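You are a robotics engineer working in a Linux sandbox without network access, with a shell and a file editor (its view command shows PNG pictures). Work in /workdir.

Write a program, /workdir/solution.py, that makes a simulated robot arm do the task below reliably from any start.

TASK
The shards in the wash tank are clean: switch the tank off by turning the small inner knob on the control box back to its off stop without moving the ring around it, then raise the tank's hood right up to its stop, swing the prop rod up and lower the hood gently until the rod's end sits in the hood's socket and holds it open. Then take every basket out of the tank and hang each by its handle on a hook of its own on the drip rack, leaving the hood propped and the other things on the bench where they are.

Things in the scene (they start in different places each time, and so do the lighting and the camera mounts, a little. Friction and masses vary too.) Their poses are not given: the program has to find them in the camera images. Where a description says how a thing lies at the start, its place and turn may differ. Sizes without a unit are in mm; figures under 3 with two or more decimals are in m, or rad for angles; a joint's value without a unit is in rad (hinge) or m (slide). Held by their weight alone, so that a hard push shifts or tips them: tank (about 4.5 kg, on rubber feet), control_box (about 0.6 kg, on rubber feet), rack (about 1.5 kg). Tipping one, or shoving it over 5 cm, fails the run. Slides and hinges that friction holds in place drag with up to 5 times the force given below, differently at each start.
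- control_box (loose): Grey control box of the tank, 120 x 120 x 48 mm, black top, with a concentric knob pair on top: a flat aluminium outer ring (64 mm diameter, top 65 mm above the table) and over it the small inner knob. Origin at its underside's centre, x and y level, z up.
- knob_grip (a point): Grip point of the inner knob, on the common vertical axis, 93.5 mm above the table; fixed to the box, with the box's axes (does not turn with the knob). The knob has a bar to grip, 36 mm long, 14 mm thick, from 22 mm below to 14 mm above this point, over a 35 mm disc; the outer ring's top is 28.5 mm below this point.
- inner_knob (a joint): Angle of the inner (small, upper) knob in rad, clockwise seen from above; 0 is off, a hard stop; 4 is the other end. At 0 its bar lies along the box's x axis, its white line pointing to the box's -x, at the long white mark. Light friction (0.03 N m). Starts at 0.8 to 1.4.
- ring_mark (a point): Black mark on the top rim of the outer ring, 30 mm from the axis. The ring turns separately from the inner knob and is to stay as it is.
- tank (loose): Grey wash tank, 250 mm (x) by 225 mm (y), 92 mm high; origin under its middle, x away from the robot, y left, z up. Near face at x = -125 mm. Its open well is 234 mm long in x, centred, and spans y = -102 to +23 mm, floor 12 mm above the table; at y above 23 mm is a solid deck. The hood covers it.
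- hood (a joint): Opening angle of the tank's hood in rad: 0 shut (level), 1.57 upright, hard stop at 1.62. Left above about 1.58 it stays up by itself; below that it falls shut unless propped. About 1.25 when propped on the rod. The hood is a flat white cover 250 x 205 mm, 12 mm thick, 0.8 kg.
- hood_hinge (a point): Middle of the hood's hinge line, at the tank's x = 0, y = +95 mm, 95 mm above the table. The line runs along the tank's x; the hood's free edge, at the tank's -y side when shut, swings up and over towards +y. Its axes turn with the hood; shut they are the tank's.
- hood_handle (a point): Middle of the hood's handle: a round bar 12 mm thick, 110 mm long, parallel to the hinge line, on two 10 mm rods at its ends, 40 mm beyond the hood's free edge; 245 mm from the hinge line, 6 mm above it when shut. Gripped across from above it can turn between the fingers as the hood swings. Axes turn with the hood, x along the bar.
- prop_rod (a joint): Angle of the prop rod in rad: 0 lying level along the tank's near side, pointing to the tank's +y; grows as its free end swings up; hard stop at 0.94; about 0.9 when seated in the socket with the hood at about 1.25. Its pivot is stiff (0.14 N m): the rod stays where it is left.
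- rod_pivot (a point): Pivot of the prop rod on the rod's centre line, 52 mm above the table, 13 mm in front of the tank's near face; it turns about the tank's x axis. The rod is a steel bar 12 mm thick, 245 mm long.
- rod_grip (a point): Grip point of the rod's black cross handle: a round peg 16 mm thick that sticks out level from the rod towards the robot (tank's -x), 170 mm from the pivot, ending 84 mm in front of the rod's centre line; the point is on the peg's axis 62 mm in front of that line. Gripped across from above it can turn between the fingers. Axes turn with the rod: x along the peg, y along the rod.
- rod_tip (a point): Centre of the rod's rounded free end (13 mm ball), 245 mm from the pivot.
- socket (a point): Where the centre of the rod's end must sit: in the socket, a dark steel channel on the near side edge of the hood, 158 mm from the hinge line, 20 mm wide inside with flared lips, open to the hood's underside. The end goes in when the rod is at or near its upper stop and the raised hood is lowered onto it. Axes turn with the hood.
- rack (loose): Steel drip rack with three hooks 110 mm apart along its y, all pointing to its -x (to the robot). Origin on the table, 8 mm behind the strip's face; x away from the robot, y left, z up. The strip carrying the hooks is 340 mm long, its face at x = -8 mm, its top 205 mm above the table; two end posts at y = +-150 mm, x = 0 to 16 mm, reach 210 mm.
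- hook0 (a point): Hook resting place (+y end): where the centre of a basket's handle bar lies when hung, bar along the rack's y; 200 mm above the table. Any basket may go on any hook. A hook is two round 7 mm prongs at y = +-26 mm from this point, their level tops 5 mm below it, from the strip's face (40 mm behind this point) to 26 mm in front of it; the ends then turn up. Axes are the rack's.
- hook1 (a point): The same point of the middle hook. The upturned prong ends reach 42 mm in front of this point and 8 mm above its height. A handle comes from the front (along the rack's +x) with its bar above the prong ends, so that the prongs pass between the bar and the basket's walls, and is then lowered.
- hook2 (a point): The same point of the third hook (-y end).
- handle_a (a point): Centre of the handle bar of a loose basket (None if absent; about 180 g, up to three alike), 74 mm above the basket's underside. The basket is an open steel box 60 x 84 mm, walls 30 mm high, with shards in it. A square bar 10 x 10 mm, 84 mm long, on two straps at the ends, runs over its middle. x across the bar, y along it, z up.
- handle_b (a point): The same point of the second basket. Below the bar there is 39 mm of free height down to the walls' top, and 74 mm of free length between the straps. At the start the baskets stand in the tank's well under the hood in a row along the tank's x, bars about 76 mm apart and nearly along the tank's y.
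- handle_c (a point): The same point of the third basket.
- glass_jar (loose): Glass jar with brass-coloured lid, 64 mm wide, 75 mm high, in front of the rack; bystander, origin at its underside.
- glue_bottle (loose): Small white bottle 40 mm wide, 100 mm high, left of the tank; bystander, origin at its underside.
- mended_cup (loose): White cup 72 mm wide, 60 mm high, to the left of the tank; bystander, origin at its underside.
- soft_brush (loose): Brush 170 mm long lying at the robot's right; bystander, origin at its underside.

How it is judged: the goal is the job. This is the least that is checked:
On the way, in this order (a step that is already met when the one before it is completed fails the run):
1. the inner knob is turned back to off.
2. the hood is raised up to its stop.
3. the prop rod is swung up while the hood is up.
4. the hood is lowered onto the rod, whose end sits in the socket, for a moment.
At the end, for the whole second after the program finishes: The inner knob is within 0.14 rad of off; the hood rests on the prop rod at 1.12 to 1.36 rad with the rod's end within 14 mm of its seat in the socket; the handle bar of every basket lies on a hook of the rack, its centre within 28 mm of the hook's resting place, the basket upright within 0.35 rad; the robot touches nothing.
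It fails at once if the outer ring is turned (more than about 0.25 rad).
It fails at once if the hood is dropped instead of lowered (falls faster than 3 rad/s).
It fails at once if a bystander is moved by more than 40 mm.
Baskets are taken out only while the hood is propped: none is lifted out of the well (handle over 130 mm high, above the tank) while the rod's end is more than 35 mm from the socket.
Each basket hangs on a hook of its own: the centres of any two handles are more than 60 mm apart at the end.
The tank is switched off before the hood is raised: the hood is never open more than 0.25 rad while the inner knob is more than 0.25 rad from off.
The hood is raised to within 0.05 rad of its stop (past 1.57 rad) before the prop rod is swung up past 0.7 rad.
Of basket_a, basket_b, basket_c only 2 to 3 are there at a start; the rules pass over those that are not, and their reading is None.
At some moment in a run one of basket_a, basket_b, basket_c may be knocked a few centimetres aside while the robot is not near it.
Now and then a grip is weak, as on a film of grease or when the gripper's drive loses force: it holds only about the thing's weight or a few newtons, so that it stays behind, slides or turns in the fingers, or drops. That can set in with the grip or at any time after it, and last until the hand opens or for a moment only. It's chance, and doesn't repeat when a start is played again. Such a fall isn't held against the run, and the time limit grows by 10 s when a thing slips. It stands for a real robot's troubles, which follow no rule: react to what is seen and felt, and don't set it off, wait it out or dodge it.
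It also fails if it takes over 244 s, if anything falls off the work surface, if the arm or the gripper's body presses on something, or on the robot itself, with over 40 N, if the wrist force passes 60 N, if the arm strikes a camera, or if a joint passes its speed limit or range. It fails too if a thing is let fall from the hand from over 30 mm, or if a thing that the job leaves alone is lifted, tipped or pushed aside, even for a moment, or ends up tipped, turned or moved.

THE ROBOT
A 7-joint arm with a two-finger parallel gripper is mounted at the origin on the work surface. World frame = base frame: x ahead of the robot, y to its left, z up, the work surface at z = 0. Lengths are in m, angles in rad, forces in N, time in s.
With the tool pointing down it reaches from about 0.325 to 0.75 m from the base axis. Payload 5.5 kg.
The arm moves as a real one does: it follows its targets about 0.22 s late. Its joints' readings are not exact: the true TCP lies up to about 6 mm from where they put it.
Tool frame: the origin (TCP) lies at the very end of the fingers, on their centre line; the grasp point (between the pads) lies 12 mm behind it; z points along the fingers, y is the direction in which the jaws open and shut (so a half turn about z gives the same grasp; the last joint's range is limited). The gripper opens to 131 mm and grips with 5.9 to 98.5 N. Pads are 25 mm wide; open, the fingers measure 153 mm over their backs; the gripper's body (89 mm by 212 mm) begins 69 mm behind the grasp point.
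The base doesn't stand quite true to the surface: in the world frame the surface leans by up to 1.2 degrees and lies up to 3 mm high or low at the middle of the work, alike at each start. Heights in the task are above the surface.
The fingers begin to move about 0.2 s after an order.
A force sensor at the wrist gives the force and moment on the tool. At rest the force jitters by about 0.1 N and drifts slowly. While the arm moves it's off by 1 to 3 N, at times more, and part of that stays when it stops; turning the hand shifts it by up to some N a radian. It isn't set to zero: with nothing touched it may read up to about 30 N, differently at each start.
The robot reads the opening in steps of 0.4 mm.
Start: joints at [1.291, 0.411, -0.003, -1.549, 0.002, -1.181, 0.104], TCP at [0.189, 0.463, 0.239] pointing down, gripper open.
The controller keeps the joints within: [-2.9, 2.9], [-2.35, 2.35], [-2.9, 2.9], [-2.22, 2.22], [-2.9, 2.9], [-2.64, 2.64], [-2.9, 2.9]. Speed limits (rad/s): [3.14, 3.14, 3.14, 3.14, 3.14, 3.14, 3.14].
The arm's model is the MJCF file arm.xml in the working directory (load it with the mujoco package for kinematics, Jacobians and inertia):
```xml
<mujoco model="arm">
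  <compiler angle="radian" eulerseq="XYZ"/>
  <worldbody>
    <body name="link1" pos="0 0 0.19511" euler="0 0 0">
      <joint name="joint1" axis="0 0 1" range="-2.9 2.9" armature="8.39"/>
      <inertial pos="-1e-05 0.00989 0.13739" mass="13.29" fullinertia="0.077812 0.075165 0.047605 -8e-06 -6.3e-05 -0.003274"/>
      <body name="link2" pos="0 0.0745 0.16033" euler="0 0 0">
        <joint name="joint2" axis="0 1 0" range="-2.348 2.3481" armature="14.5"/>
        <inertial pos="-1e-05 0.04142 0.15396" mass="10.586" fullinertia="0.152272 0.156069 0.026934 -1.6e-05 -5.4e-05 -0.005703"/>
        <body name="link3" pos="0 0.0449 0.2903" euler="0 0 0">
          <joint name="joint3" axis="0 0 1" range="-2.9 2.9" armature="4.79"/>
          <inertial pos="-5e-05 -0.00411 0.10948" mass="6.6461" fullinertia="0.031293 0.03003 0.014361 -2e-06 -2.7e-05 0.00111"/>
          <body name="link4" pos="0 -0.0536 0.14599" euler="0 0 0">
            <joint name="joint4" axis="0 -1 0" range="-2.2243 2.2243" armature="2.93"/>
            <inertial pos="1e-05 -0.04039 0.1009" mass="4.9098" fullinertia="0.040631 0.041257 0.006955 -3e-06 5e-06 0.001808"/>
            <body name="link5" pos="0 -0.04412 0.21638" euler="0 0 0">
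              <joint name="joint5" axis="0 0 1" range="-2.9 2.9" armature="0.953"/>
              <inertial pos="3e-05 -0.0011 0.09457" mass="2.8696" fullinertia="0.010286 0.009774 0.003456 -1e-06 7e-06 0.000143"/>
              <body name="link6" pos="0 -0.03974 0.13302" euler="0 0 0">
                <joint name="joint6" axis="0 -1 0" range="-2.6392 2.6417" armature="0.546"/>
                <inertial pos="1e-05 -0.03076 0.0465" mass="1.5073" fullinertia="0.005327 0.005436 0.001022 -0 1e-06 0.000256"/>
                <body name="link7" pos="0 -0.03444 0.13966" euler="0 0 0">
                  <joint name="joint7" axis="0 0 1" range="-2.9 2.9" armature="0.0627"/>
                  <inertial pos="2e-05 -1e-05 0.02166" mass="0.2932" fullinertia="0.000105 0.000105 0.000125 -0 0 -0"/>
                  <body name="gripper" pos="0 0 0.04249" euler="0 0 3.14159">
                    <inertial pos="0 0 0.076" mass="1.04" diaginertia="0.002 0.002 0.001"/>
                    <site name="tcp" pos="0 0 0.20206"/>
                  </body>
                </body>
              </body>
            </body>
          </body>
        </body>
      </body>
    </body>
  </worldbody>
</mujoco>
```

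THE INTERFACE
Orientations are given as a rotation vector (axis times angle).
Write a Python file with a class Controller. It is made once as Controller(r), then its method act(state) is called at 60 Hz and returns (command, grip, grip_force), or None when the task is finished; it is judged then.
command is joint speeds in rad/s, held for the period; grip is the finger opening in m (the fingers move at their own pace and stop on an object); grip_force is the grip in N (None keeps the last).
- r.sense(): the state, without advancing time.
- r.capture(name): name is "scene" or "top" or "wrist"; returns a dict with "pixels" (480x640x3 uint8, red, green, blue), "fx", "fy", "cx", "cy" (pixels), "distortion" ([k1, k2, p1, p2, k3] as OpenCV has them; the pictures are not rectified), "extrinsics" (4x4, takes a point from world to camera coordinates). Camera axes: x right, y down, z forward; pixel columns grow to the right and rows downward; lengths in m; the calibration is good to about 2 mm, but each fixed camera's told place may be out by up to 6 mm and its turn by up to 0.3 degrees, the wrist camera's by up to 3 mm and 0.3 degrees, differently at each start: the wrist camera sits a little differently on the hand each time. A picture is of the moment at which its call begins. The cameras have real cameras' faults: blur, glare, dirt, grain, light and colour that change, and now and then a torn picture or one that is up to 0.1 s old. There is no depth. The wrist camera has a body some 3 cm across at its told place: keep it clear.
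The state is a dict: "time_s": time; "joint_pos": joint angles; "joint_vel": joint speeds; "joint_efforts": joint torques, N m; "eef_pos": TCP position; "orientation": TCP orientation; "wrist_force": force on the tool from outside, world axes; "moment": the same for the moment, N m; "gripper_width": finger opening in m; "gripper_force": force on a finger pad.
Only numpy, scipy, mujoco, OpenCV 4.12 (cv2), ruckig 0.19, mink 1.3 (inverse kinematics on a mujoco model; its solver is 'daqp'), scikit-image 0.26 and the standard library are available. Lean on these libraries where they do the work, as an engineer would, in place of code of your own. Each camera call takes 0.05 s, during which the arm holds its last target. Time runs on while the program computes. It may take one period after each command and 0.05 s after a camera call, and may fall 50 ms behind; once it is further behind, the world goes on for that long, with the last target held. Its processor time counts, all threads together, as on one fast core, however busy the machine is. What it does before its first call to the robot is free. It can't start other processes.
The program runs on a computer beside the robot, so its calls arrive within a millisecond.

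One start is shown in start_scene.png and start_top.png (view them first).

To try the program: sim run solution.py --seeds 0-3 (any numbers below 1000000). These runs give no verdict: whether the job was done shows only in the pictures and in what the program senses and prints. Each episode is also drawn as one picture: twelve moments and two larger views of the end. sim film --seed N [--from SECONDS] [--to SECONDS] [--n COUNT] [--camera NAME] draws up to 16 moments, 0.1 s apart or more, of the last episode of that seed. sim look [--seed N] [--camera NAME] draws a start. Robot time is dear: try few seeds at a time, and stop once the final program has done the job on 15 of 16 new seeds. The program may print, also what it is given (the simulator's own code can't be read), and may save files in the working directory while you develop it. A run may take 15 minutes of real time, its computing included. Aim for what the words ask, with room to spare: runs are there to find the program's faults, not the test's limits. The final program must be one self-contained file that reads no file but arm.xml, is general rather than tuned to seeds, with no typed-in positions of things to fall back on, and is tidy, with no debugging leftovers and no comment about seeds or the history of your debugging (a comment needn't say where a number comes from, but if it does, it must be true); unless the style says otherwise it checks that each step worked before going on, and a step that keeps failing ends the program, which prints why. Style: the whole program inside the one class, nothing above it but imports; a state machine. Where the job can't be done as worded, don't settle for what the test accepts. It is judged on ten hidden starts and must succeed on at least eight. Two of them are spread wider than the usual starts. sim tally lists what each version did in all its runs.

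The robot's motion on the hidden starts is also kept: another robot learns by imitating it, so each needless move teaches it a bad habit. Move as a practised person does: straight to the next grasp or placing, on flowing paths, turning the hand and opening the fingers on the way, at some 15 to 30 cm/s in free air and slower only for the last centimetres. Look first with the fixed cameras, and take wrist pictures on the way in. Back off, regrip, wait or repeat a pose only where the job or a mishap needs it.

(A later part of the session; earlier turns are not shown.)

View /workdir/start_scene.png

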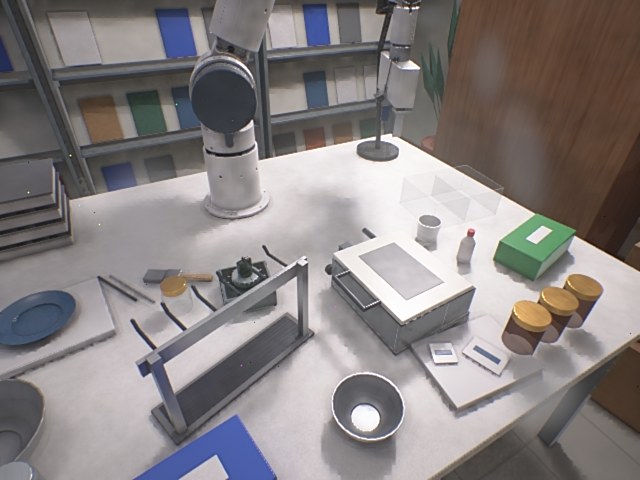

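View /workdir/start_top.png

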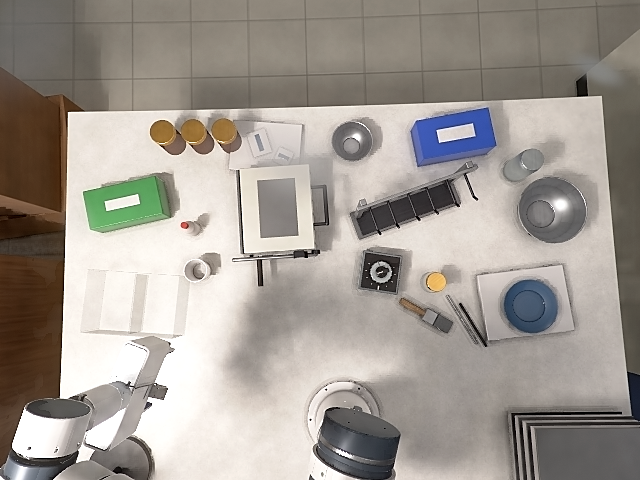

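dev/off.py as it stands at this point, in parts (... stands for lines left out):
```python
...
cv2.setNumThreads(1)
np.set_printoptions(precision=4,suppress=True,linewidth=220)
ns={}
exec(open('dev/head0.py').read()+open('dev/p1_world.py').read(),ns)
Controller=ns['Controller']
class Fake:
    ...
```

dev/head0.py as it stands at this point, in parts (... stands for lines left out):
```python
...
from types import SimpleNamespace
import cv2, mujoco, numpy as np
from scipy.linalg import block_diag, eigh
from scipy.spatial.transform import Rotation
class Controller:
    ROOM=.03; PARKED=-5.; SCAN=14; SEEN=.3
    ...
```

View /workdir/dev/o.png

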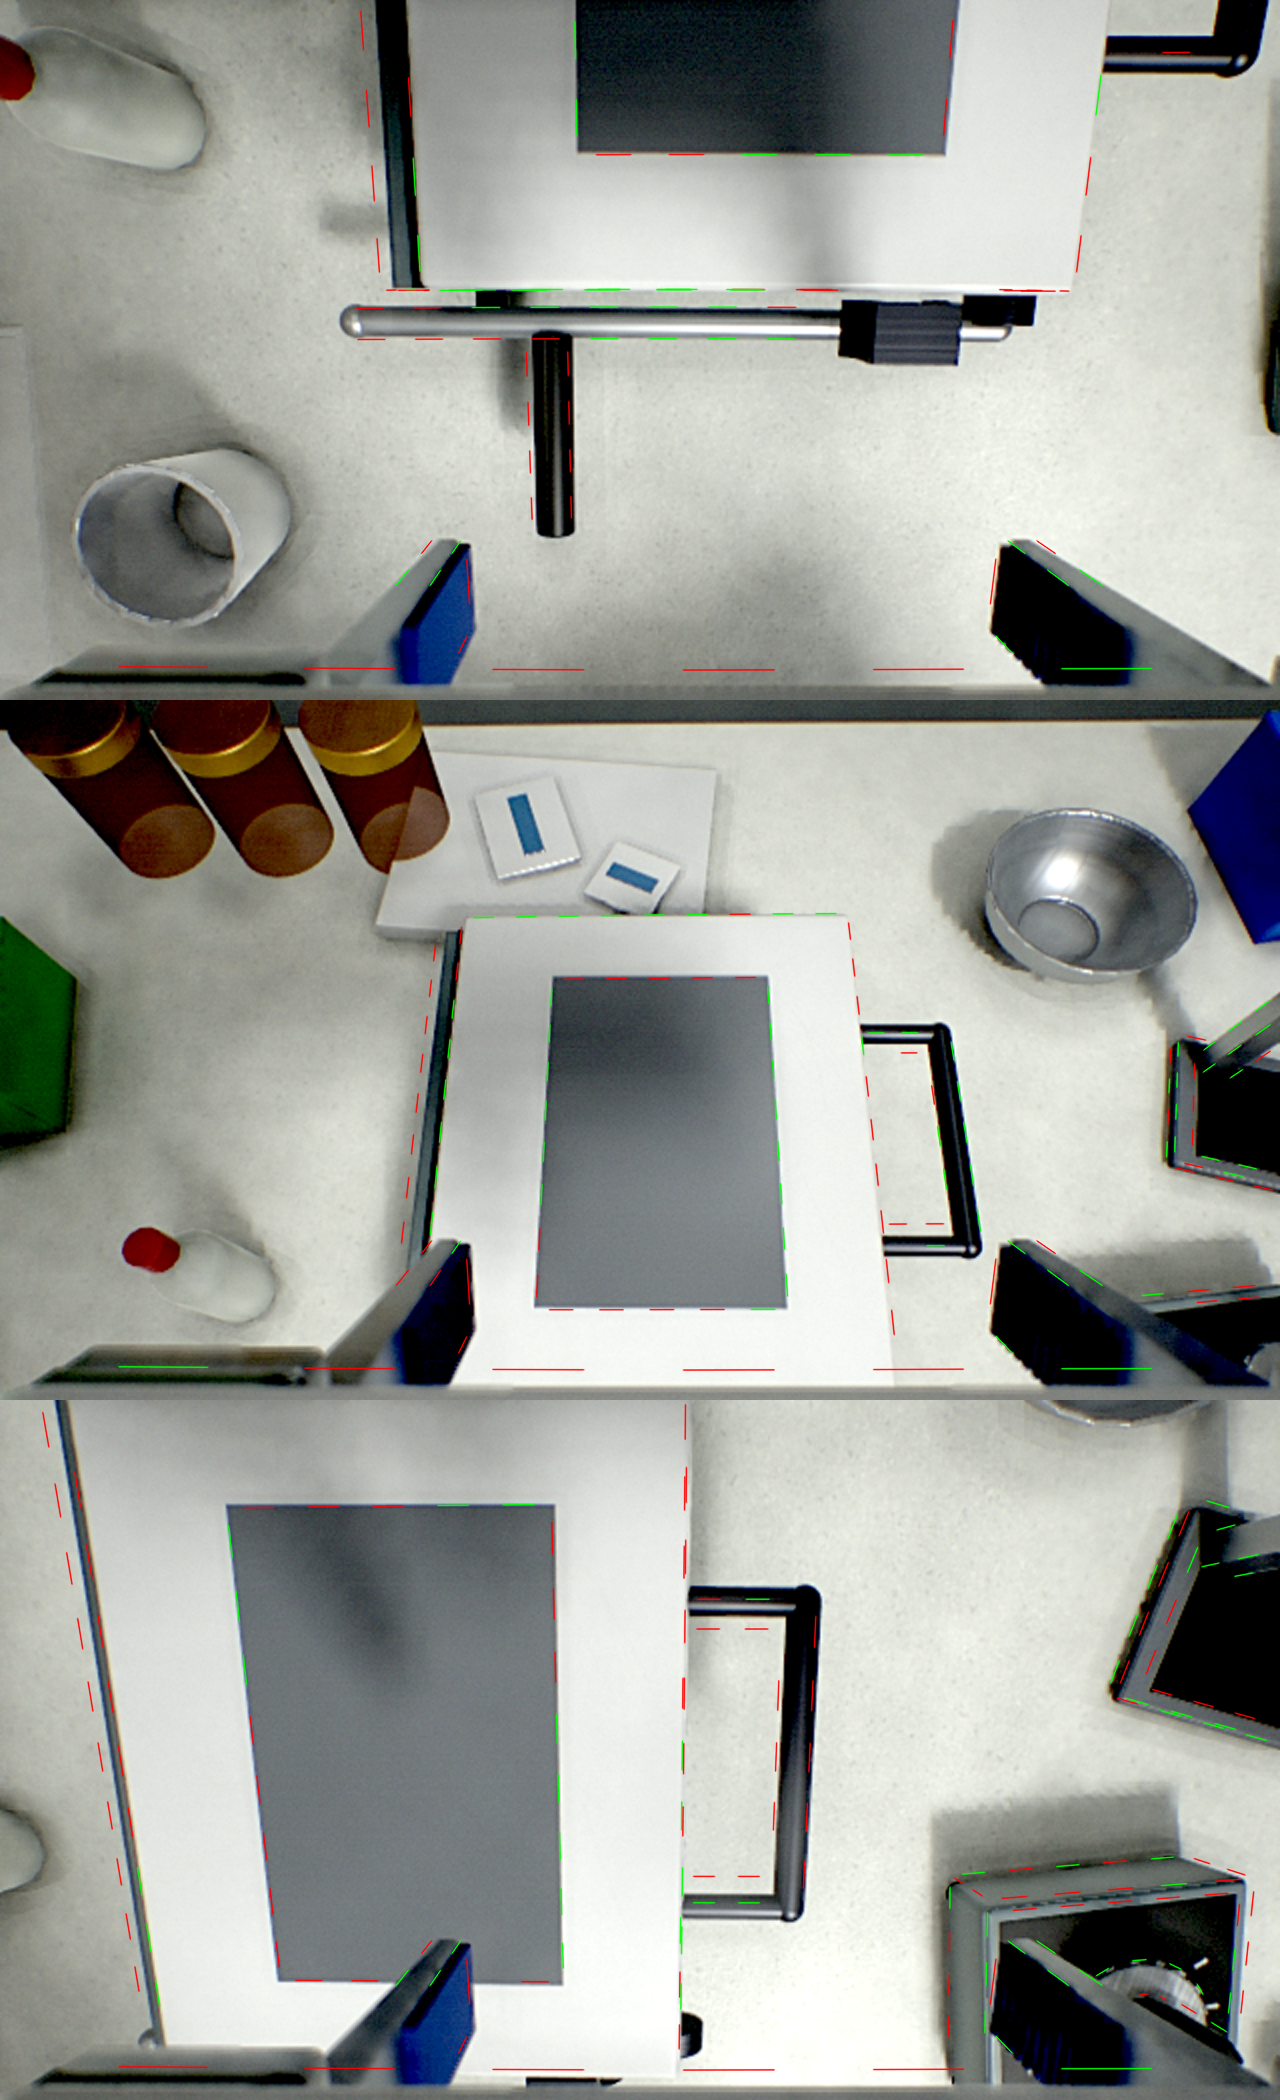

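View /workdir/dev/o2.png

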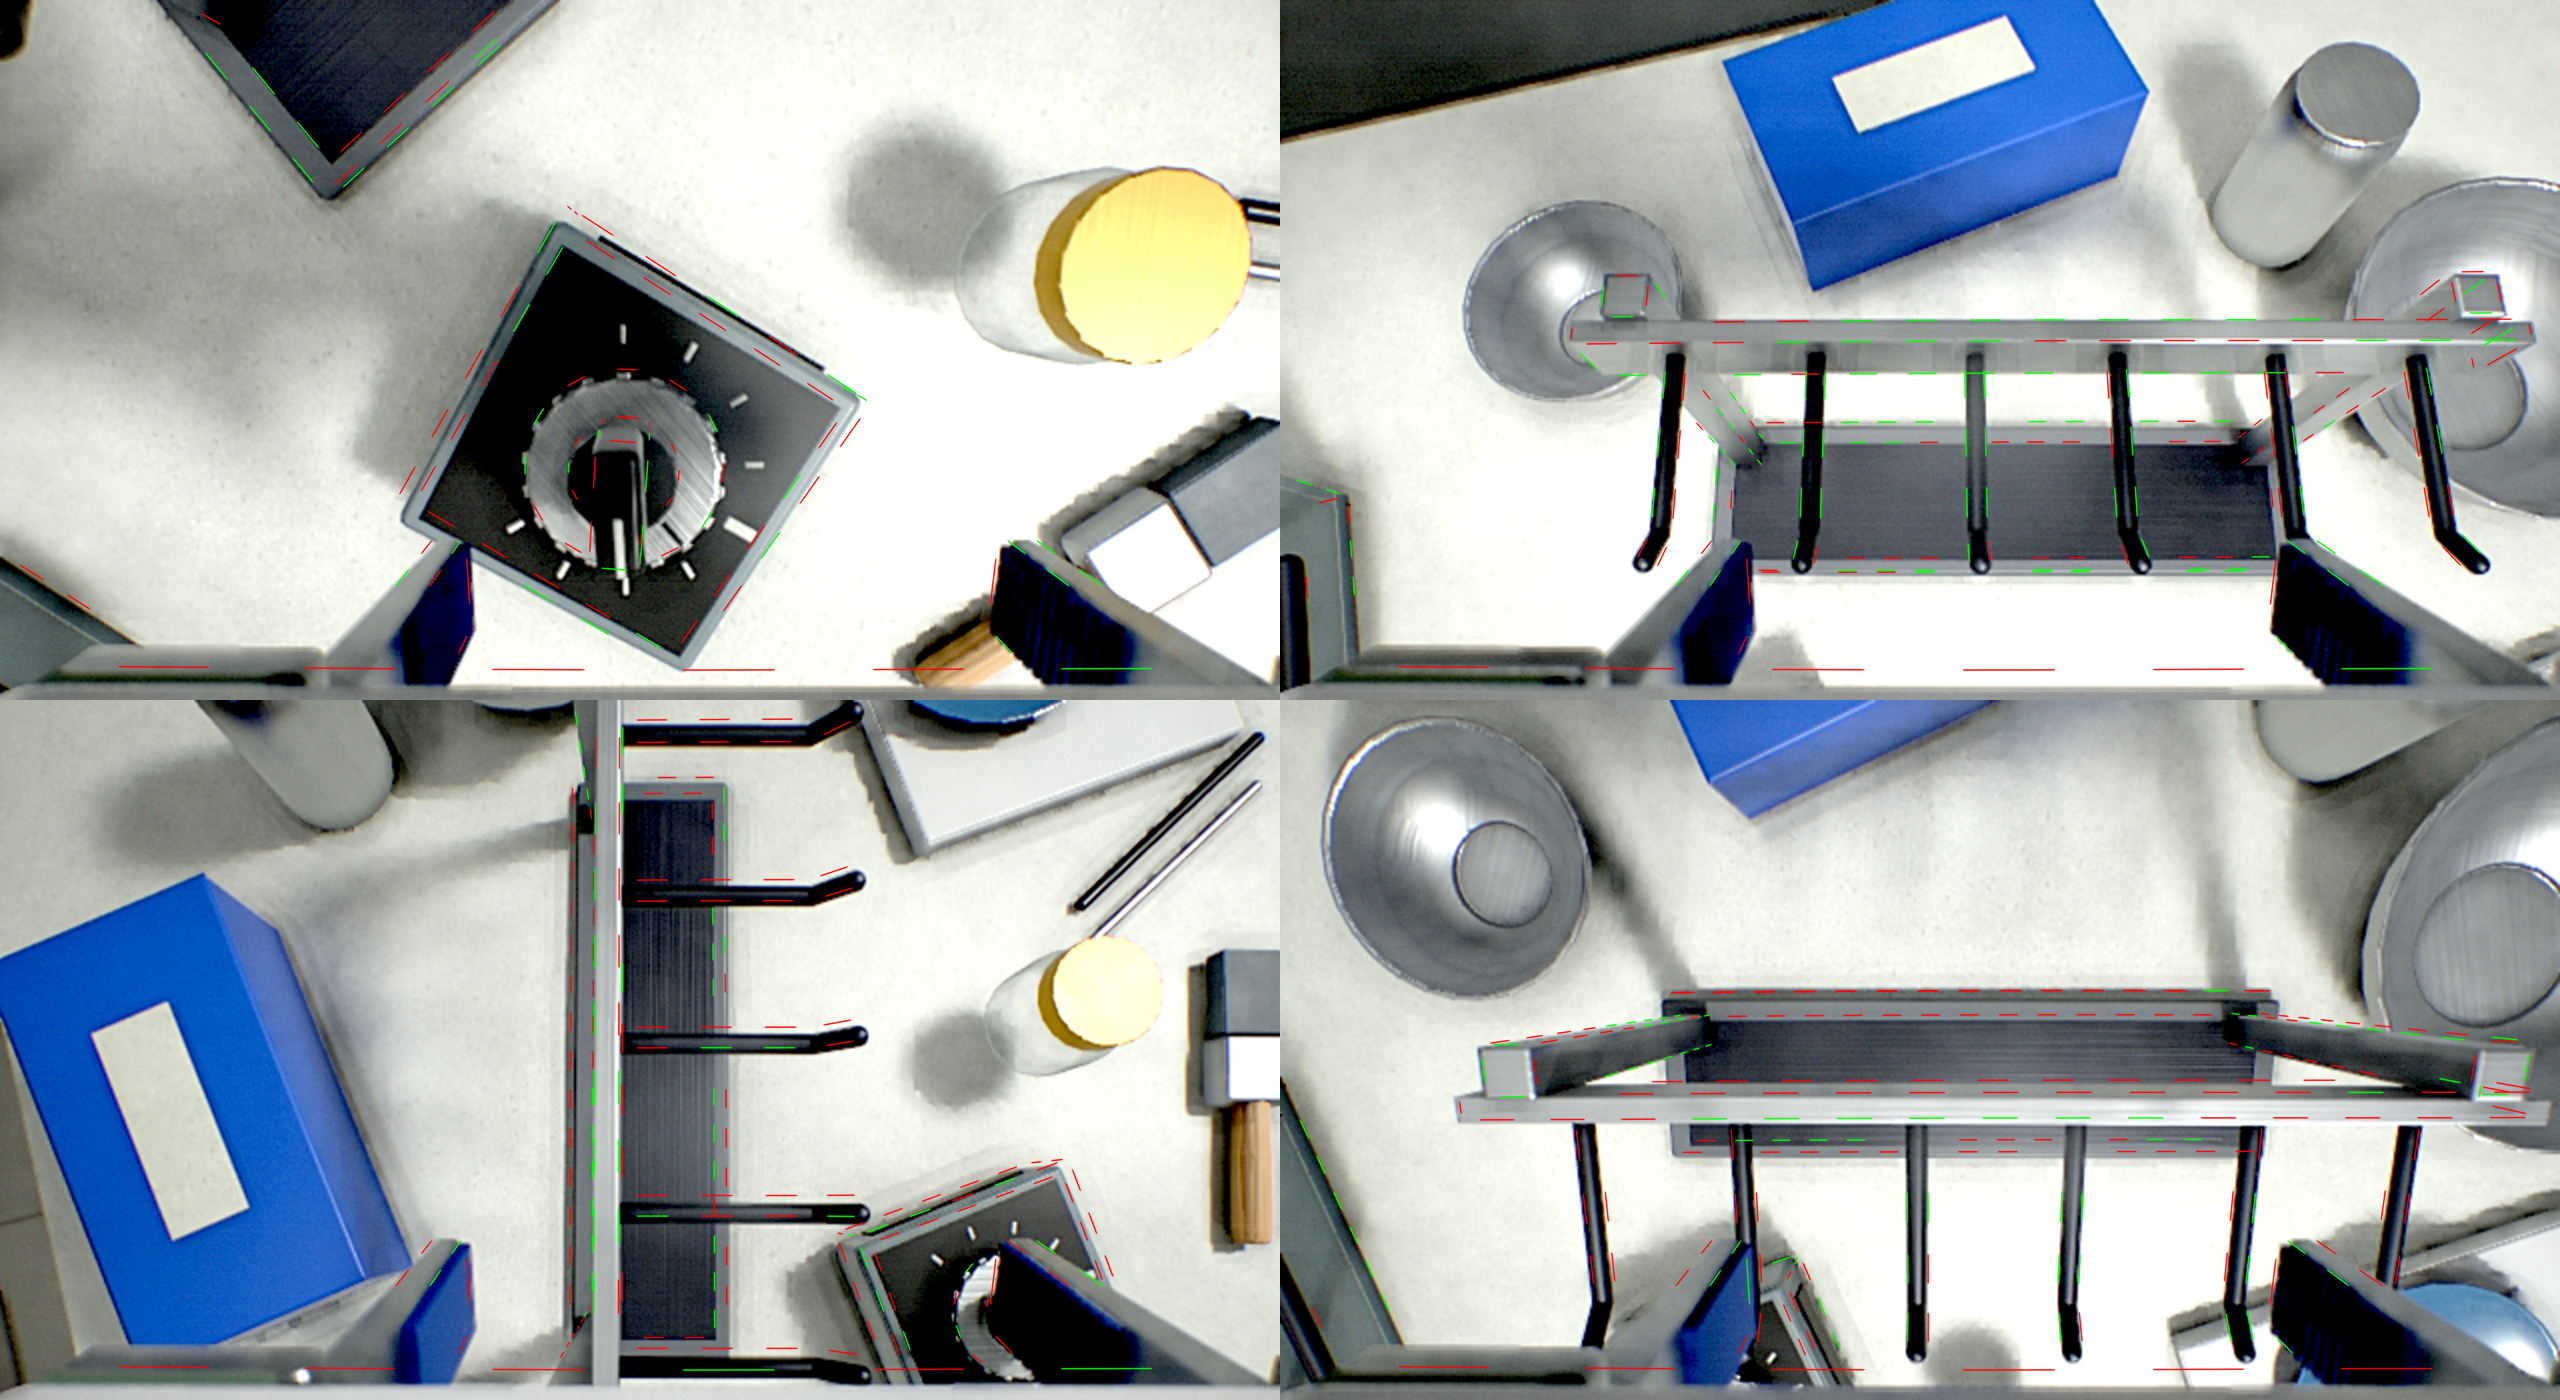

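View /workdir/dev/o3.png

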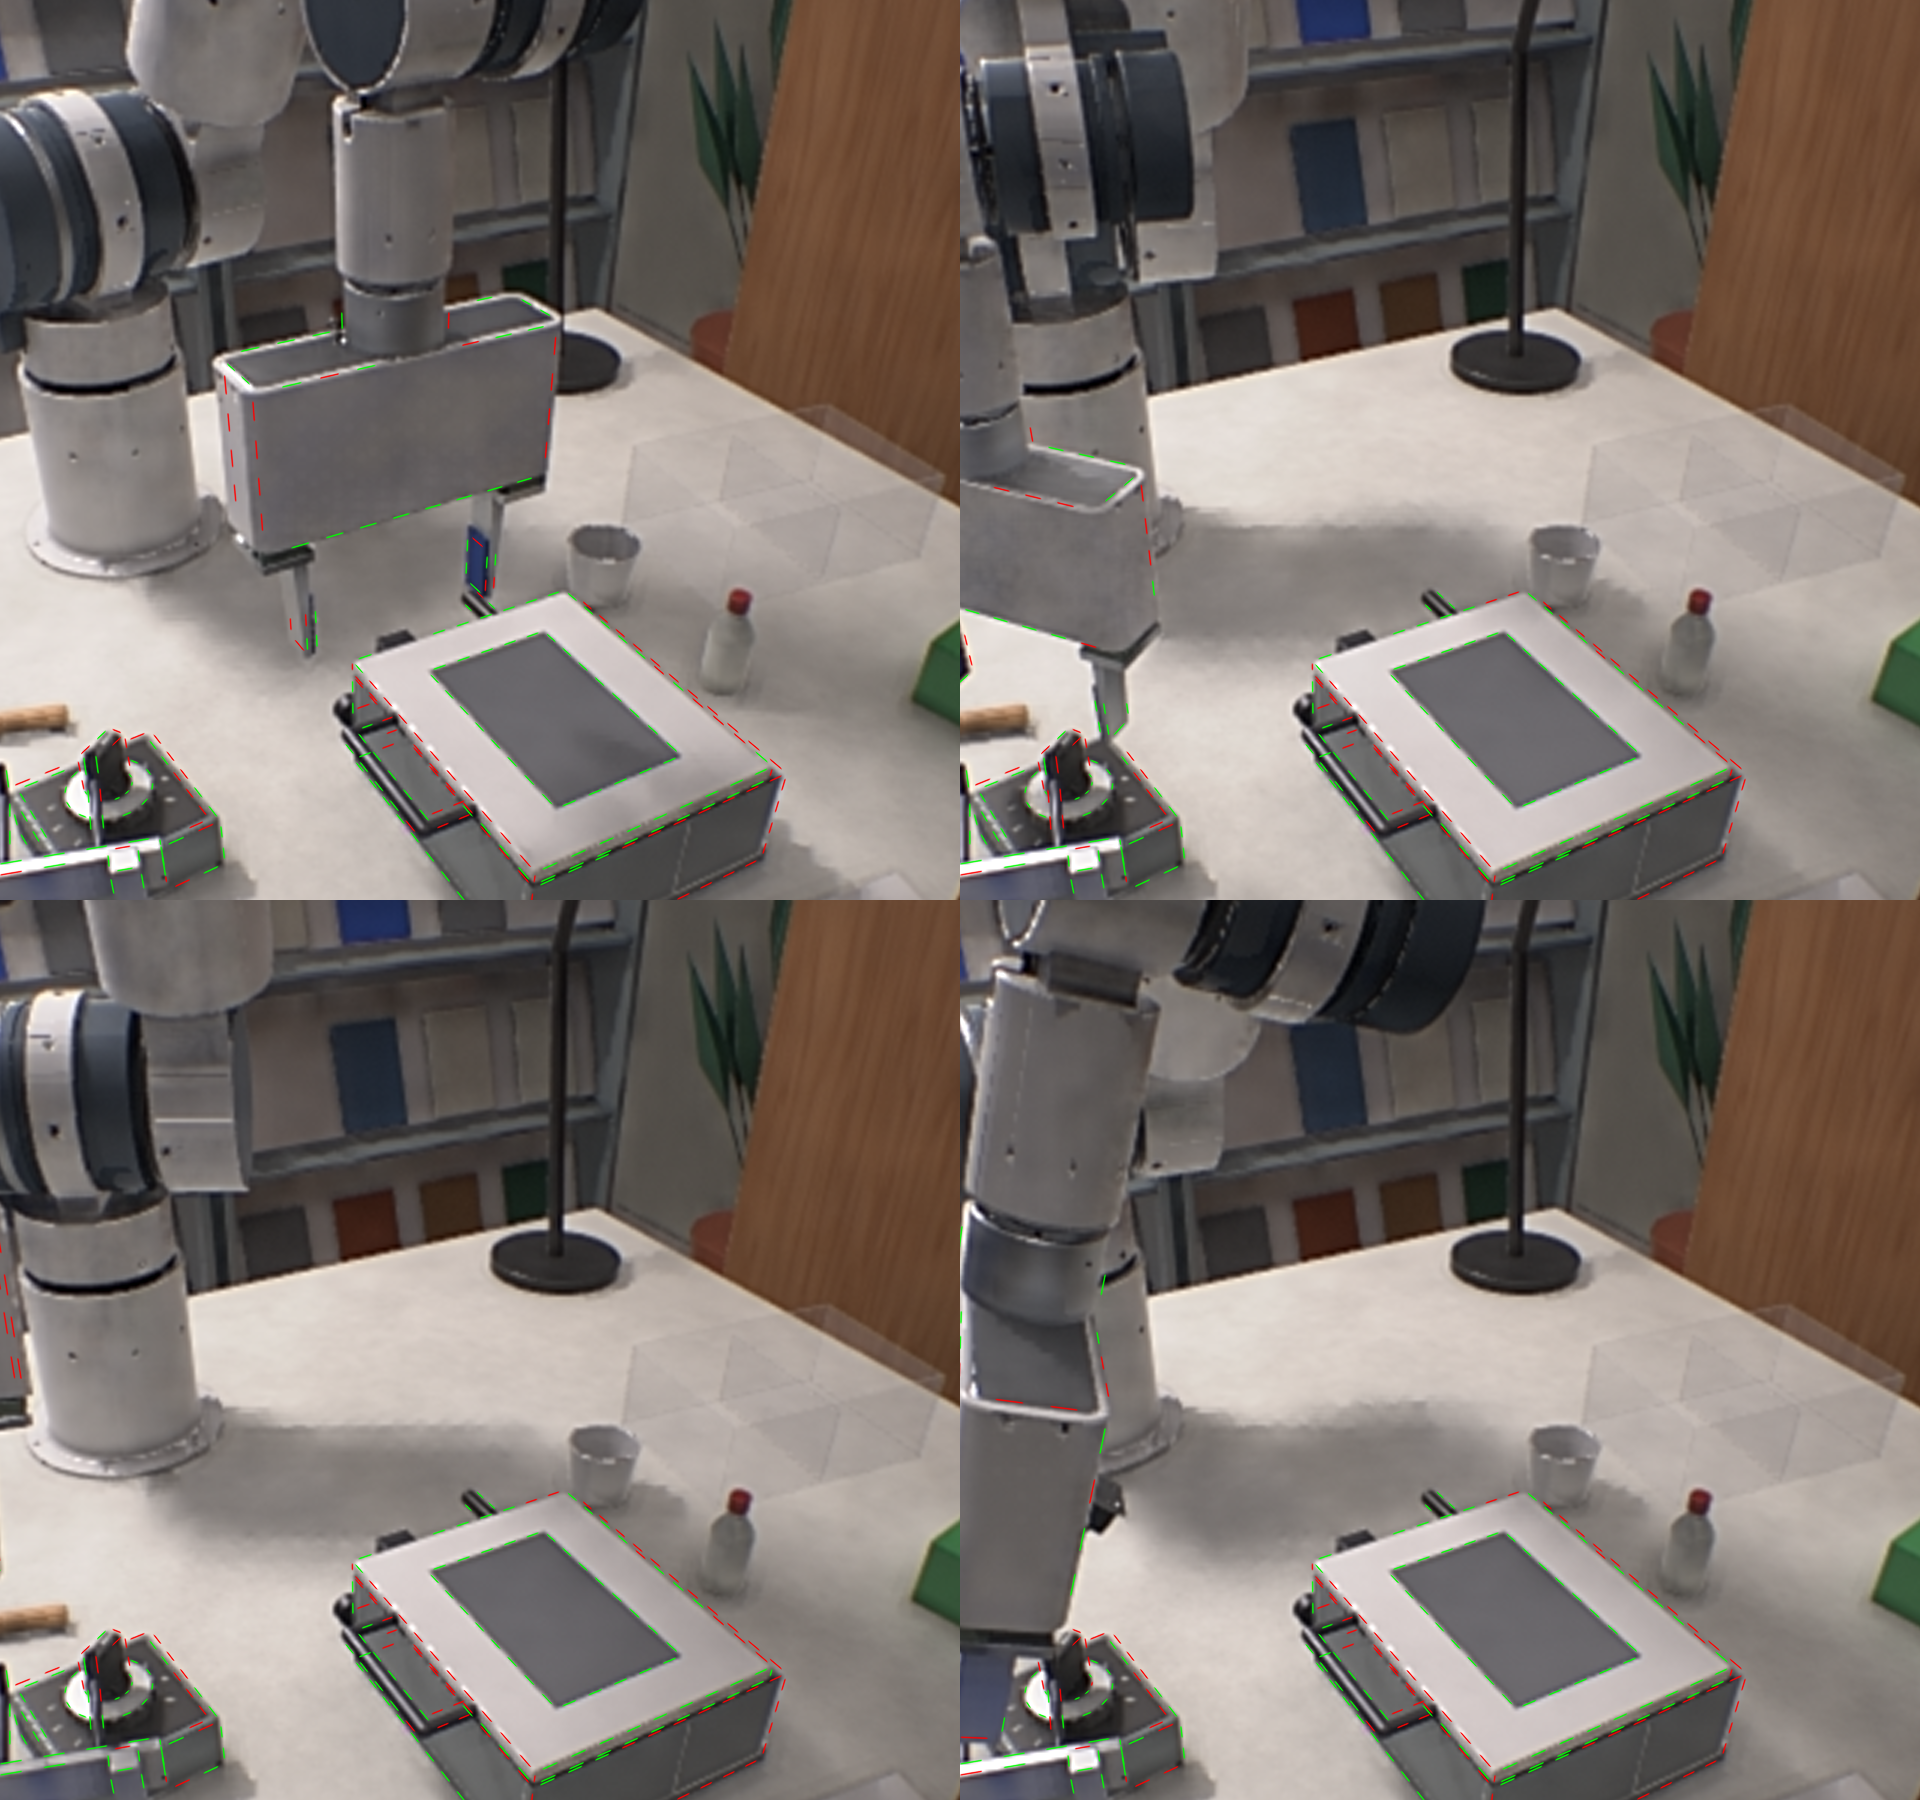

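```bash
cd /workdir/dev; python - <<'E'
s=open('p1_world.py').read()
def rep(a,b):
    global s
    assert s.count(a)==1,a
    s=s.replace(a,b)
rep('''        block("hand", (-28, 28), (-92, 92), (-199, -96), edges="y")
        block("hand", (-20, 20), (-100, 100), (-199, -96), edges="x")
        for x, y in product((-20, 20), (-92, 92)):
            bar("hand", (x, y, -195), (x, y, -100), 8)
        bar("hand", (0, 0, -240), (0, 0, -200), 31)
''','''        block("hand", (-D.hx, D.hx), (-D.hy + 8, D.hy - 8), (-D.htop, -D.hbot), edges="y")
        block("hand", (-D.hx + 8, D.hx - 8), (-D.hy, D.hy), (-D.htop, -D.hbot), edges="x")
        for x, y in product((-D.hx + 8, D.hx - 8), (-D.hy + 8, D.hy - 8)):
            bar("hand", (x, y, -195), (x, y, -100), 8)
        patch("hand", (-D.hix, D.hix), (-D.hiy, D.hiy), -D.htop - 0.8, 0)
        bar("hand", (0, 0, -228), (0, 0, -204), D.hneck)
        bar("hand", (0, 0, -330), (0, 0, -245), D.hwrist)
''')
rep('("link6", (0, -34, 0), (0, -34, 140), 38)','("link6", (0, -34, 0), (0, -34, 50), 38)')
rep('''            block(name, (-12.5, 12.5), sorted((0, 7 * side)), (-38, 0), edges="xz")
            block(name, (-12.5, 12.5), sorted((2 * side, 13 * side)), (-81, -38), edges="")
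''','''            block(name, (-12, 12), sorted((0, 5 * side)), (-81, 0), edges="")
            block(name, (-12, 12), sorted((0, 8 * side)), (-81, -40), edges="")
            edge(name, (-11, 0, -D.ftip), (11, 0, -D.ftip), (0, -side, 1))
            edge(name, (-11, D.f0 * side, -D.ftip), (11, D.f0 * side, -D.ftip), (0, side, 1))
            for x in (-D.fx, D.fx):
                edge(name, (x, D.fin * side, -38), (x, D.fin * side, 0), (np.sign(x), -side, 0))
                edge(name, (x, D.f1 * side, -70), (x, D.f0 * side, 0), (np.sign(x), side, 0))
''')
rep('block("tank", (-125, 125), (-110, 113), (2, 92), solid=False)','block("tank", (-D.tx, D.tx), (-D.ty0, D.ty1), (D.tz0, D.tz1), solid=False)')
rep('''        for xs, ys in (((-125, -117), (-110, 23)), ((117, 125), (-110, 23)),
                       ((-125, 125), (-110, -102)), ((-125, 125), (23, 113))):
            block("tank", xs, ys, (0, 92), edges="")
        block("tank", (-125, 125), (-110, 113), (0, 12), edges="")
''','''        for xs, ys, top in (((-124, -117), (-109, 23), 91), ((117, 124), (-109, 23), 91),
                            ((-124, 124), (-109, -102), 91), ((-124, 124), (23, 106), 91),
                            ((-124, 124), (-109, 106), 12)):
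            block("tank", xs, ys, (5, top), edges="")
        patch("tank", (-117, 117), (-102, 23), 91.5, 0)
''')
rep('block("hood", (-125, 125), (-205, 0), (0, 12))','block("hood", (-D.ox, D.ox), (-D.oy, -D.oy1), (D.oz0, D.oz))')
rep('patch("hood", (-85, 85), (-160, -50), 12.3, 1)','patch("hood", (-D.px, D.px), (-D.py0, -D.py1), D.pz, 1)')
rep('for x in (-50, 50):','for x in (-55, 55):')
rep('(-138, -107, 52)','(-138, -D.ry, 52)')
rep('block("box", (-60, 60), (-60, 60), (2, 48))','block("box", (-D.bx, D.bx), (-D.bx, D.bx), (D.bz0, D.bz))')
rep('patch("box", (-54, 54), (-54, 54), 48.3, 1)','patch("box", (-D.bp, D.bp), (-D.bp, D.bp), 48.6, 1)')
rep('bar("box", (0, 0, 48), (0, 0, 65), 31, edges=False)','bar("box", (0, 0, 48), (0, 0, 64.5), 29, edges=False)')
rep('circle("box", 32, 65, -1)','circle("box", D.ring, 65, -1)')
rep('bar("knob", (0, 0, 65), (0, 0, 71.5), 17, edges=False)','bar("knob", (0, 0, 65), (0, 0, 69), 15, edges=False)')
rep('circle("knob", 17.5, 69, 1)','circle("knob", D.disc, 69, 1)')
rep('block("rack", (-62, 28), (-170, 170), (0, 8), edges="xy")','block("rack", (-D.rx0, D.rx1), (-D.rby, D.rby), (D.rz0, D.rz), edges="xy")')
rep('patch("rack", (-55, 15), (-160, 160), 8.3, 0)','patch("rack", (-D.ux0, D.ux1), (-D.uy, D.uy), D.rz + 0.5, 0)')
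rep('(175, 205))','(D.sz, 205))')
rep('(-89, y, 206), 3.5)','(-D.tipx, y, D.tipz), 3.5)')
rep('''            for i, side in enumerate((-1, 1)):
                edge(name, (xs[i], ys[0], z), (xs[i], ys[1], z), (side, 0, 0.5), sign=sign)
                edge(name, (xs[0], ys[i], z), (xs[1], ys[i], z), (0, side, 0.5), sign=sign)
''','''            for i, side in enumerate((-1, 1)):
                edge(name, (xs[i], ys[0], z), (xs[i], ys[1], z), (side, 0, 0), sign=sign)
                edge(name, (xs[0], ys[i], z), (xs[1], ys[i], z), (0, side, 0), sign=sign)
''')
rep('out + 0.5 * eye[2], sign','out, sign')
rep('        out[:, 2] *= edges.sign[ids] == 0\n','')
rep('cv2.GaussianBlur(np.sqrt(grey / bright), (0, 0), 0.6)','cv2.GaussianBlur(grey / bright, (0, 0), 0.6)')
rep('''        gradient = profile[:, 2:] - profile[:, :-2]
        sign = self.edges.sign[ids, None]
        strength = np.where(sign == 0, np.abs(gradient), np.maximum(sign * gradient, 0))
''','''        gradient = profile[:, 2:] - profile[:, :-2]
        halo = 0.3 * maximum_filter1d(np.abs(gradient), 13, axis=1)
        sign = self.edges.sign[ids, None]
        strength = np.maximum(np.where(sign == 0, np.abs(gradient), sign * gradient) - halo, 0)
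        strength /= 0.3 + uniform_filter1d(profile[:, 1:-1], 13, axis=1)
''')
rep('''            gradient = np.array(np.gradient(cv2.remap(view.grey, pixels''','''            gradient = np.array(np.gradient(cv2.remap(np.sqrt(view.grey), pixels''')
open('p1_world.py','w').write(s)
import json
json.dump(dict(hx=28,hy=100,htop=199,hbot=96,hix=24,hiy=96,hneck=29,hwrist=31,ftip=0,f0=6,f1=14,fx=12.5,fin=0,tx=125,ty0=110,ty1=107,tz0=4,tz1=92,ox=125,oy=205,oy1=0,oz0=0,oz=12,px=85,py0=160,py1=50,pz=12.6,ry=108,bx=58,bz0=4,bz=47.5,bp=52,ring=31,disc=17.5,rx0=63,rx1=28,rby=168,rz0=1,rz=10,ux0=56,ux1=15,uy=157,sz=175,tipx=89,tipz=206),open('dims.json','w'))
E
sed -i 's/^from scipy.spatial/from scipy.ndimage import maximum_filter1d, uniform_filter1d\nfrom scipy.spatial/' head0.py
sed -i "s/^ns={}/import json,types\nD=types.SimpleNamespace(**json.load(open('dev\/dims.json')));ns={'D':D}/" off.py
cat > calib.py <<'E'
from off import *
import sys,glob
from multiprocessing import Pool
A=['hood','rack','tank','rod','box','hand']
names=list(vars(D)); G=['b.z','b.rx','b.ry']+[f'{c}.{k}' for c in('top','scene','wrist') for k in('f','k1')]
def episodes():
    eps=[]
    for s in range(24):
        d=load(s); eps.append([(n,d['state'],d[n][2]) for n in('top','scene','wrist')])
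    for f in ['ex11','ex1','ex20']:
        log,pics=pickle.load(open(f'dev/data/{f}.pkl','rb'))
        p=[(n,s,c) for t,n,s,c in pics if t not in('mv','s')]
        p.sort(key=lambda e:e[0]!='top' or e[1]['time_s']>1); eps.append(p)
    return eps
eps=episodes()
def dedges():
    c0=Controller(Fake()); c0.pose_model(c0.x,eps[0][0][1]); out=[]
    for n in names:
        v=getattr(D,n); setattr(D,n,v+.01); c=Controller(Fake()); setattr(D,n,v)
        if c.edges.centre.shape!=c0.edges.centre.shape: print('count',n); out.append((0*c0.edges.centre,0*c0.edges.radius)); continue
        dc=(c.edges.centre-c0.edges.centre+(c.model.body_pos-c0.model.body_pos)[c0.edges.body])*100
        out.append((dc,(np.abs(c.edges.radius)-np.abs(c0.edges.radius))*100))
    return np.array([o[0] for o in out]),np.array([o[1] for o in out])
def work(a):
    k,x,g,DC,DR,win=a
    c=Controller(Fake()); vs=[]
    for n,s,p in eps[k]:
        v=view(c,n,s,p)
        if v:
            i=3+2*['top','scene','wrist'].index(n); v.focal=v.focal*(1+g[i]); v.distortion=v.distortion+[g[i+1],0,0,0,0]; vs.append(v)
    c.assume('bench',g[:3],(1e-5,)*3)
    if x is None:
        init(c,vs[0]); P0=c.cov.copy()
        for v in vs[:2]*2+vs: c.look(v,A); c.cov[:7,:7]+=np.eye(7)*.001**2
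        x=c.x.copy()
    else: init_cov=[c.assume(n,0,(.005,.005,.03)) for n in TH]; c.assume('knob',0,.2); P0=c.cov.copy()
    x[c.joints('bench')]=g[:3]; c.x=x.copy(); n=len(x)
    sig=np.sqrt(np.diag(P0)); act=np.flatnonzero(sig>2e-5); nd=len(names)+len(G); na=len(act)
    H=np.zeros((na+nd,)*2); b=np.zeros(na+nd); stats=[]
    for v in vs:
        m=c.measure(v,A)
        if not m: continue
        cam=c.placement(v.camera); ids=m.ids; R=c.data.xmat[c.edges.body[ids]].reshape(-1,3,3)
        P=np.einsum('nij,nj->ni',R,c.edges.centre[ids])+c.data.xpos[c.edges.body[ids]]
        sl=np.einsum('nk,nik->ni',m.normal,c.project(v,P[:,None]+1e-4*np.eye(3))-c.project(v,P)[:,None])/1e-4
        Jd=np.einsum('ni,nij,dnj->nd',sl,R,DC[:,ids])+np.linalg.norm(sl,axis=1)[:,None]*DR[:,ids].T
        Jg=np.zeros((len(ids),len(G))); Jg[:,:3]=m.rows[:,c.joints('bench')]
        i=3+2*['top','scene','wrist'].index(v.camera); u=m.pixel-v.centre
        Jg[:,i]=(u*m.normal).sum(1); Jg[:,i+1]=Jg[:,i]*((u/v.focal)**2).sum(1)
        # per-picture nuisance: joint errors that differ from pose to pose, small shift
        Jn=np.c_[m.rows[:,:7]*.0008,m.normal*.2]; Jn=np.c_[Jn]
        w0=win*(2 if v.camera=='wrist' else 1); where=np.zeros(len(ids))
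        if v.camera=='wrist': where=c.align(m.strength,where,Jn@Jn.T*4)
        for it in range(3):
            pk,ct=c.nearest_peak(m.strength,where,w0)
            w=ct/(1+((pk-where)/(w0/2.5))**2)**2/(.6*(1.5 if v.camera=='wrist' else 1))**2
            Hn=Jn.T@(w[:,None]*Jn)+np.eye(Jn.shape[1]); z=np.linalg.solve(Hn,Jn.T@(w*pk)); where=Jn@z
        J=np.c_[m.rows[:,act],Jd,Jg]; JW=J.T*w; C=JW@Jn
        H+=JW@J-C@np.linalg.solve(Hn,C.T); b+=JW@pk-C@z
        ok=(ct>.3); stats.append((v.camera,np.abs(pk-where)[ok],z[:7]))
    pri=np.where(np.isin(act,np.r_[[*c.joints('tank'),*c.joints('box'),*c.joints('rack'),*c.joints('knob')]]),0,x[act])
    H[:na,:na]+=np.diag(1/sig[act]**2); b[:na]-=pri/sig[act]**2
    K=np.linalg.solve(H[:na,:na],np.c_[H[:na,na:],b[:na]])
    return H[na:,na:]-H[na:,:na]@K[:,:-1],b[na:]-H[na:,:na]@K[:,-1],K,act,x,stats
g=np.array([.001,-.008,.007]+[0]*6);xs=[None]*len(eps);d0=np.array([getattr(D,n) for n in names])
for it,win in enumerate([1.8,1.8,1.5,1.5,1.2,1.2,1.,1.,1.,1.]):
    DC,DR=dedges()
    with Pool(4) as p: res=p.map(work,[(k,xs[k],g,DC,DR,win) for k in range(len(eps))])
    d=np.array([getattr(D,n) for n in names])
    pw=np.r_[np.ones(len(d))/1.5**2,1/np.array([.003,.02,.02]+[.003,.01]*3)**2]
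    H=sum(r[0] for r in res)+np.diag(pw);b=sum(r[1] for r in res)-pw*np.r_[d-d0,g]
    st=np.linalg.solve(H,b)
    for n,v in zip(names,d+st[:len(d)]): setattr(D,n,float(v))
    g=g+st[len(d):]
    for k,r in enumerate(res):
        xs[k]=r[4]; xs[k][r[3]]+=r[2][:,-1]-r[2][:,:-1]@st
    print(it,g,{c:round(float(np.median(np.concatenate([s[1] for r in res for s in r[5] if s[0]==c]))),3) for c in('top','scene','wrist')})
sd=np.sqrt(np.diag(np.linalg.inv(H)))
print({n:'%.1f>%.1f(%.1f)'%(a,getattr(D,n),e) for n,a,e in zip(names,d0,sd)},sd[len(names):])
json.dump({n:round(getattr(D,n),2) for n in names},open('dev/dims_fit.json','w'))
X=np.array(xs);c=Controller(Fake())
for n in['top','scene','wrist']: print(n,X[:,c.joints(n)].mean(0),X[:,c.joints(n)].std(0))
print(X[:24,:7].mean(0),X[:24,:7].std(0));print(X[24:,:7])
print(np.array([s[2] for s in res[24][5] if s[0]=='wrist']))
E
time python calib.py
```

```text
0 [ 0.0014 -0.0084  0.0042  0.0011  0.0028 -0.0001 -0.001   0.0004  0.0002] {'top': 0.304, 'scene': 0.422, 'wrist': 0.619}
1 [ 0.0008 -0.0084  0.0028  0.0016  0.0021  0.     -0.0009  0.0009 -0.0001] {'top': 0.217, 'scene': 0.352, 'wrist': 0.479}
2 [ 0.0004 -0.0084  0.002   0.0017  0.0013 -0.0001 -0.0011  0.0008 -0.    ] {'top': 0.179, 'scene': 0.281, 'wrist': 0.434}
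3 [ 0.0003 -0.0084  0.0016  0.0019  0.0006  0.0001 -0.0011  0.0007  0.0002] {'top': 0.172, 'scene': 0.251, 'wrist': 0.431}
4 [ 0.0004 -0.0084  0.0015  0.0017  0.0001 -0.     -0.0015  0.0002  0.0004] {'top': 0.159, 'scene': 0.221, 'wrist': 0.395}
5 [ 0.0004 -0.0084  0.0014  0.0017 -0.0004 -0.0001 -0.0017 -0.0002  0.0005] {'top': 0.157, 'scene': 0.213, 'wrist': 0.387}
6 [ 0.0005 -0.0085  0.0014  0.0016 -0.0005 -0.0002 -0.0021 -0.0005  0.0006] {'top': 0.155, 'scene': 0.206, 'wrist': 0.367}
7 [ 0.0006 -0.0085  0.0013  0.0016 -0.0008 -0.0002 -0.0022 -0.0006  0.0008] {'top': 0.154, 'scene': 0.202, 'wrist': 0.384}
8 [ 0.0006 -0.0085  0.0013  0.0016 -0.0011 -0.0003 -0.0024 -0.0006  0.001 ] {'top': 0.154, 'scene': 0.202, 'wrist': 0.38}
9 [ 0.0006 -0.0085  0.0013  0.0016 -0.0012 -0.0003 -0.0025 -0.0006  0.001 ] {'top': 0.153, 'scene': 0.201, 'wrist': 0.372}
{'hx': '28.0>28.1(0.1)', 'hy': '100.0>103.2(0.1)', 'htop': '199.0>201.8(0.3)', 'hbot': '96.0>97.4(0.3)', 'hix': '24.0>24.2(0.1)', 'hiy': '96.0>99.5(0.3)', 'hneck': '29.0>28.5(0.2)', 'hwrist': '31.0>32.4(0.1)', 'ftip': '0.0>0.2(0.4)', 'f0': '6.0>6.4(0.2)', 'f1': '14.0>12.2(0.3)', 'fx': '12.5>12.7(0.1)', 'fin': '0.0>0.4(0.1)', 'tx': '125.0>124.7(0.1)', 'ty0': '110.0>109.4(0.1)', 'ty1': '107.0>106.9(0.2)', 'tz0': '4.0>-0.5(0.2)', 'tz1': '92.0>96.7(0.2)', 'ox': '125.0>124.2(0.1)', 'oy': '205.0>204.4(0.1)', 'oy1': '0.0>0.8(0.1)', 'oz0': '0.0>1.3(0.1)', 'oz': '12.0>11.2(0.1)', 'px': '85.0>85.0(0.1)', 'py0': '160.0>160.0(0.1)', 'py1': '50.0>50.2(0.1)', 'pz': '12.6>12.3(0.1)', 'ry': '108.0>109.8(0.2)', 'bx': '58.0>59.1(0.1)', 'bz0': '4.0>1.4(0.3)', 'bz': '47.5>45.2(0.2)', 'bp': '52.0>52.8(0.1)', 'ring': '31.0>31.4(0.1)', 'disc': '17.5>17.3(0.1)', 'rx0': '63.0>65.5(0.1)', 'rx1': '28.0>24.7(0.1)', 'rby': '168.0>170.3(0.1)', 'rz0': '1.0>0.9(0.2)', 'rz': '10.0>8.6(0.1)', 'ux0': '56.0>56.5(0.1)', 'ux1': '15.0>13.3(0.1)', 'uy': '157.0>157.8(0.1)', 'sz': '175.0>175.3(0.1)', 'tipx': '89.0>88.4(1.1)', 'tipz': '206.0>206.7(1.1)'} [0.0004 0.0004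 0.0005 0.0006 0.0016 0.0006 0.0008 0.0014 0.0019]
top [ 0.0005 -0.0005  0.0001  0.0007  0.0003  0.0004] [0.0016 0.002  0.002  0.0016 0.0021 0.0017]
scene [ 0.0001  0.0006 -0.0008 -0.0012  0.0003  0.0006] [0.0014 0.002  0.0018 0.0021 0.0015 0.0016]
wrist [-0.0002 -0.0008 -0.0001  0.0005 -0.0005 -0.0004] [0.0005 0.0009 0.0005 0.0006 0.001  0.001 ]
[ 0.0008  0.0002  0.0009 -0.      0.0004 -0.     -0.0003] [0.0005 0.0005 0.0005 0.0004 0.0006 0.0004 0.0003]
[[ 0.0043  0.001   0.0027 -0.0022 -0.0003  0.0003  0.0027]
 [ 0.0033  0.0008  0.0024 -0.0018  0.0006 -0.002   0.0004]
 [ 0.0017  0.0014  0.0025 -0.001   0.0018 -0.001   0.0004]]
[[-0.1879 -0.3214 -0.0738  0.7457 -0.1567  0.4492  0.0208]
 [ 0.1649 -0.391   0.2122 -0.3382  0.587   0.1636  0.4631]
 [ 0.2042  0.2086  0.1982 -0.1525 -0.1231 -0.0193 -0.2746]
 [-0.4934  1.0677 -0.3215 -0.3929 -0.1472  0.049   0.0921]
 [ 0.151   0.1328  0.2136 -0.0531 -0.144  -0.29   -0.2455]
 [-0.4184 -0.1025 -0.5133 -0.1463 -0.324  -0.4112 -0.0203]
 [-0.2468  0.4315 -0.0583  0.3698 -0.1471  0.6309  0.3011]]

real	0m21.726s
user	0m39.028s
sys	0m2.202s
```

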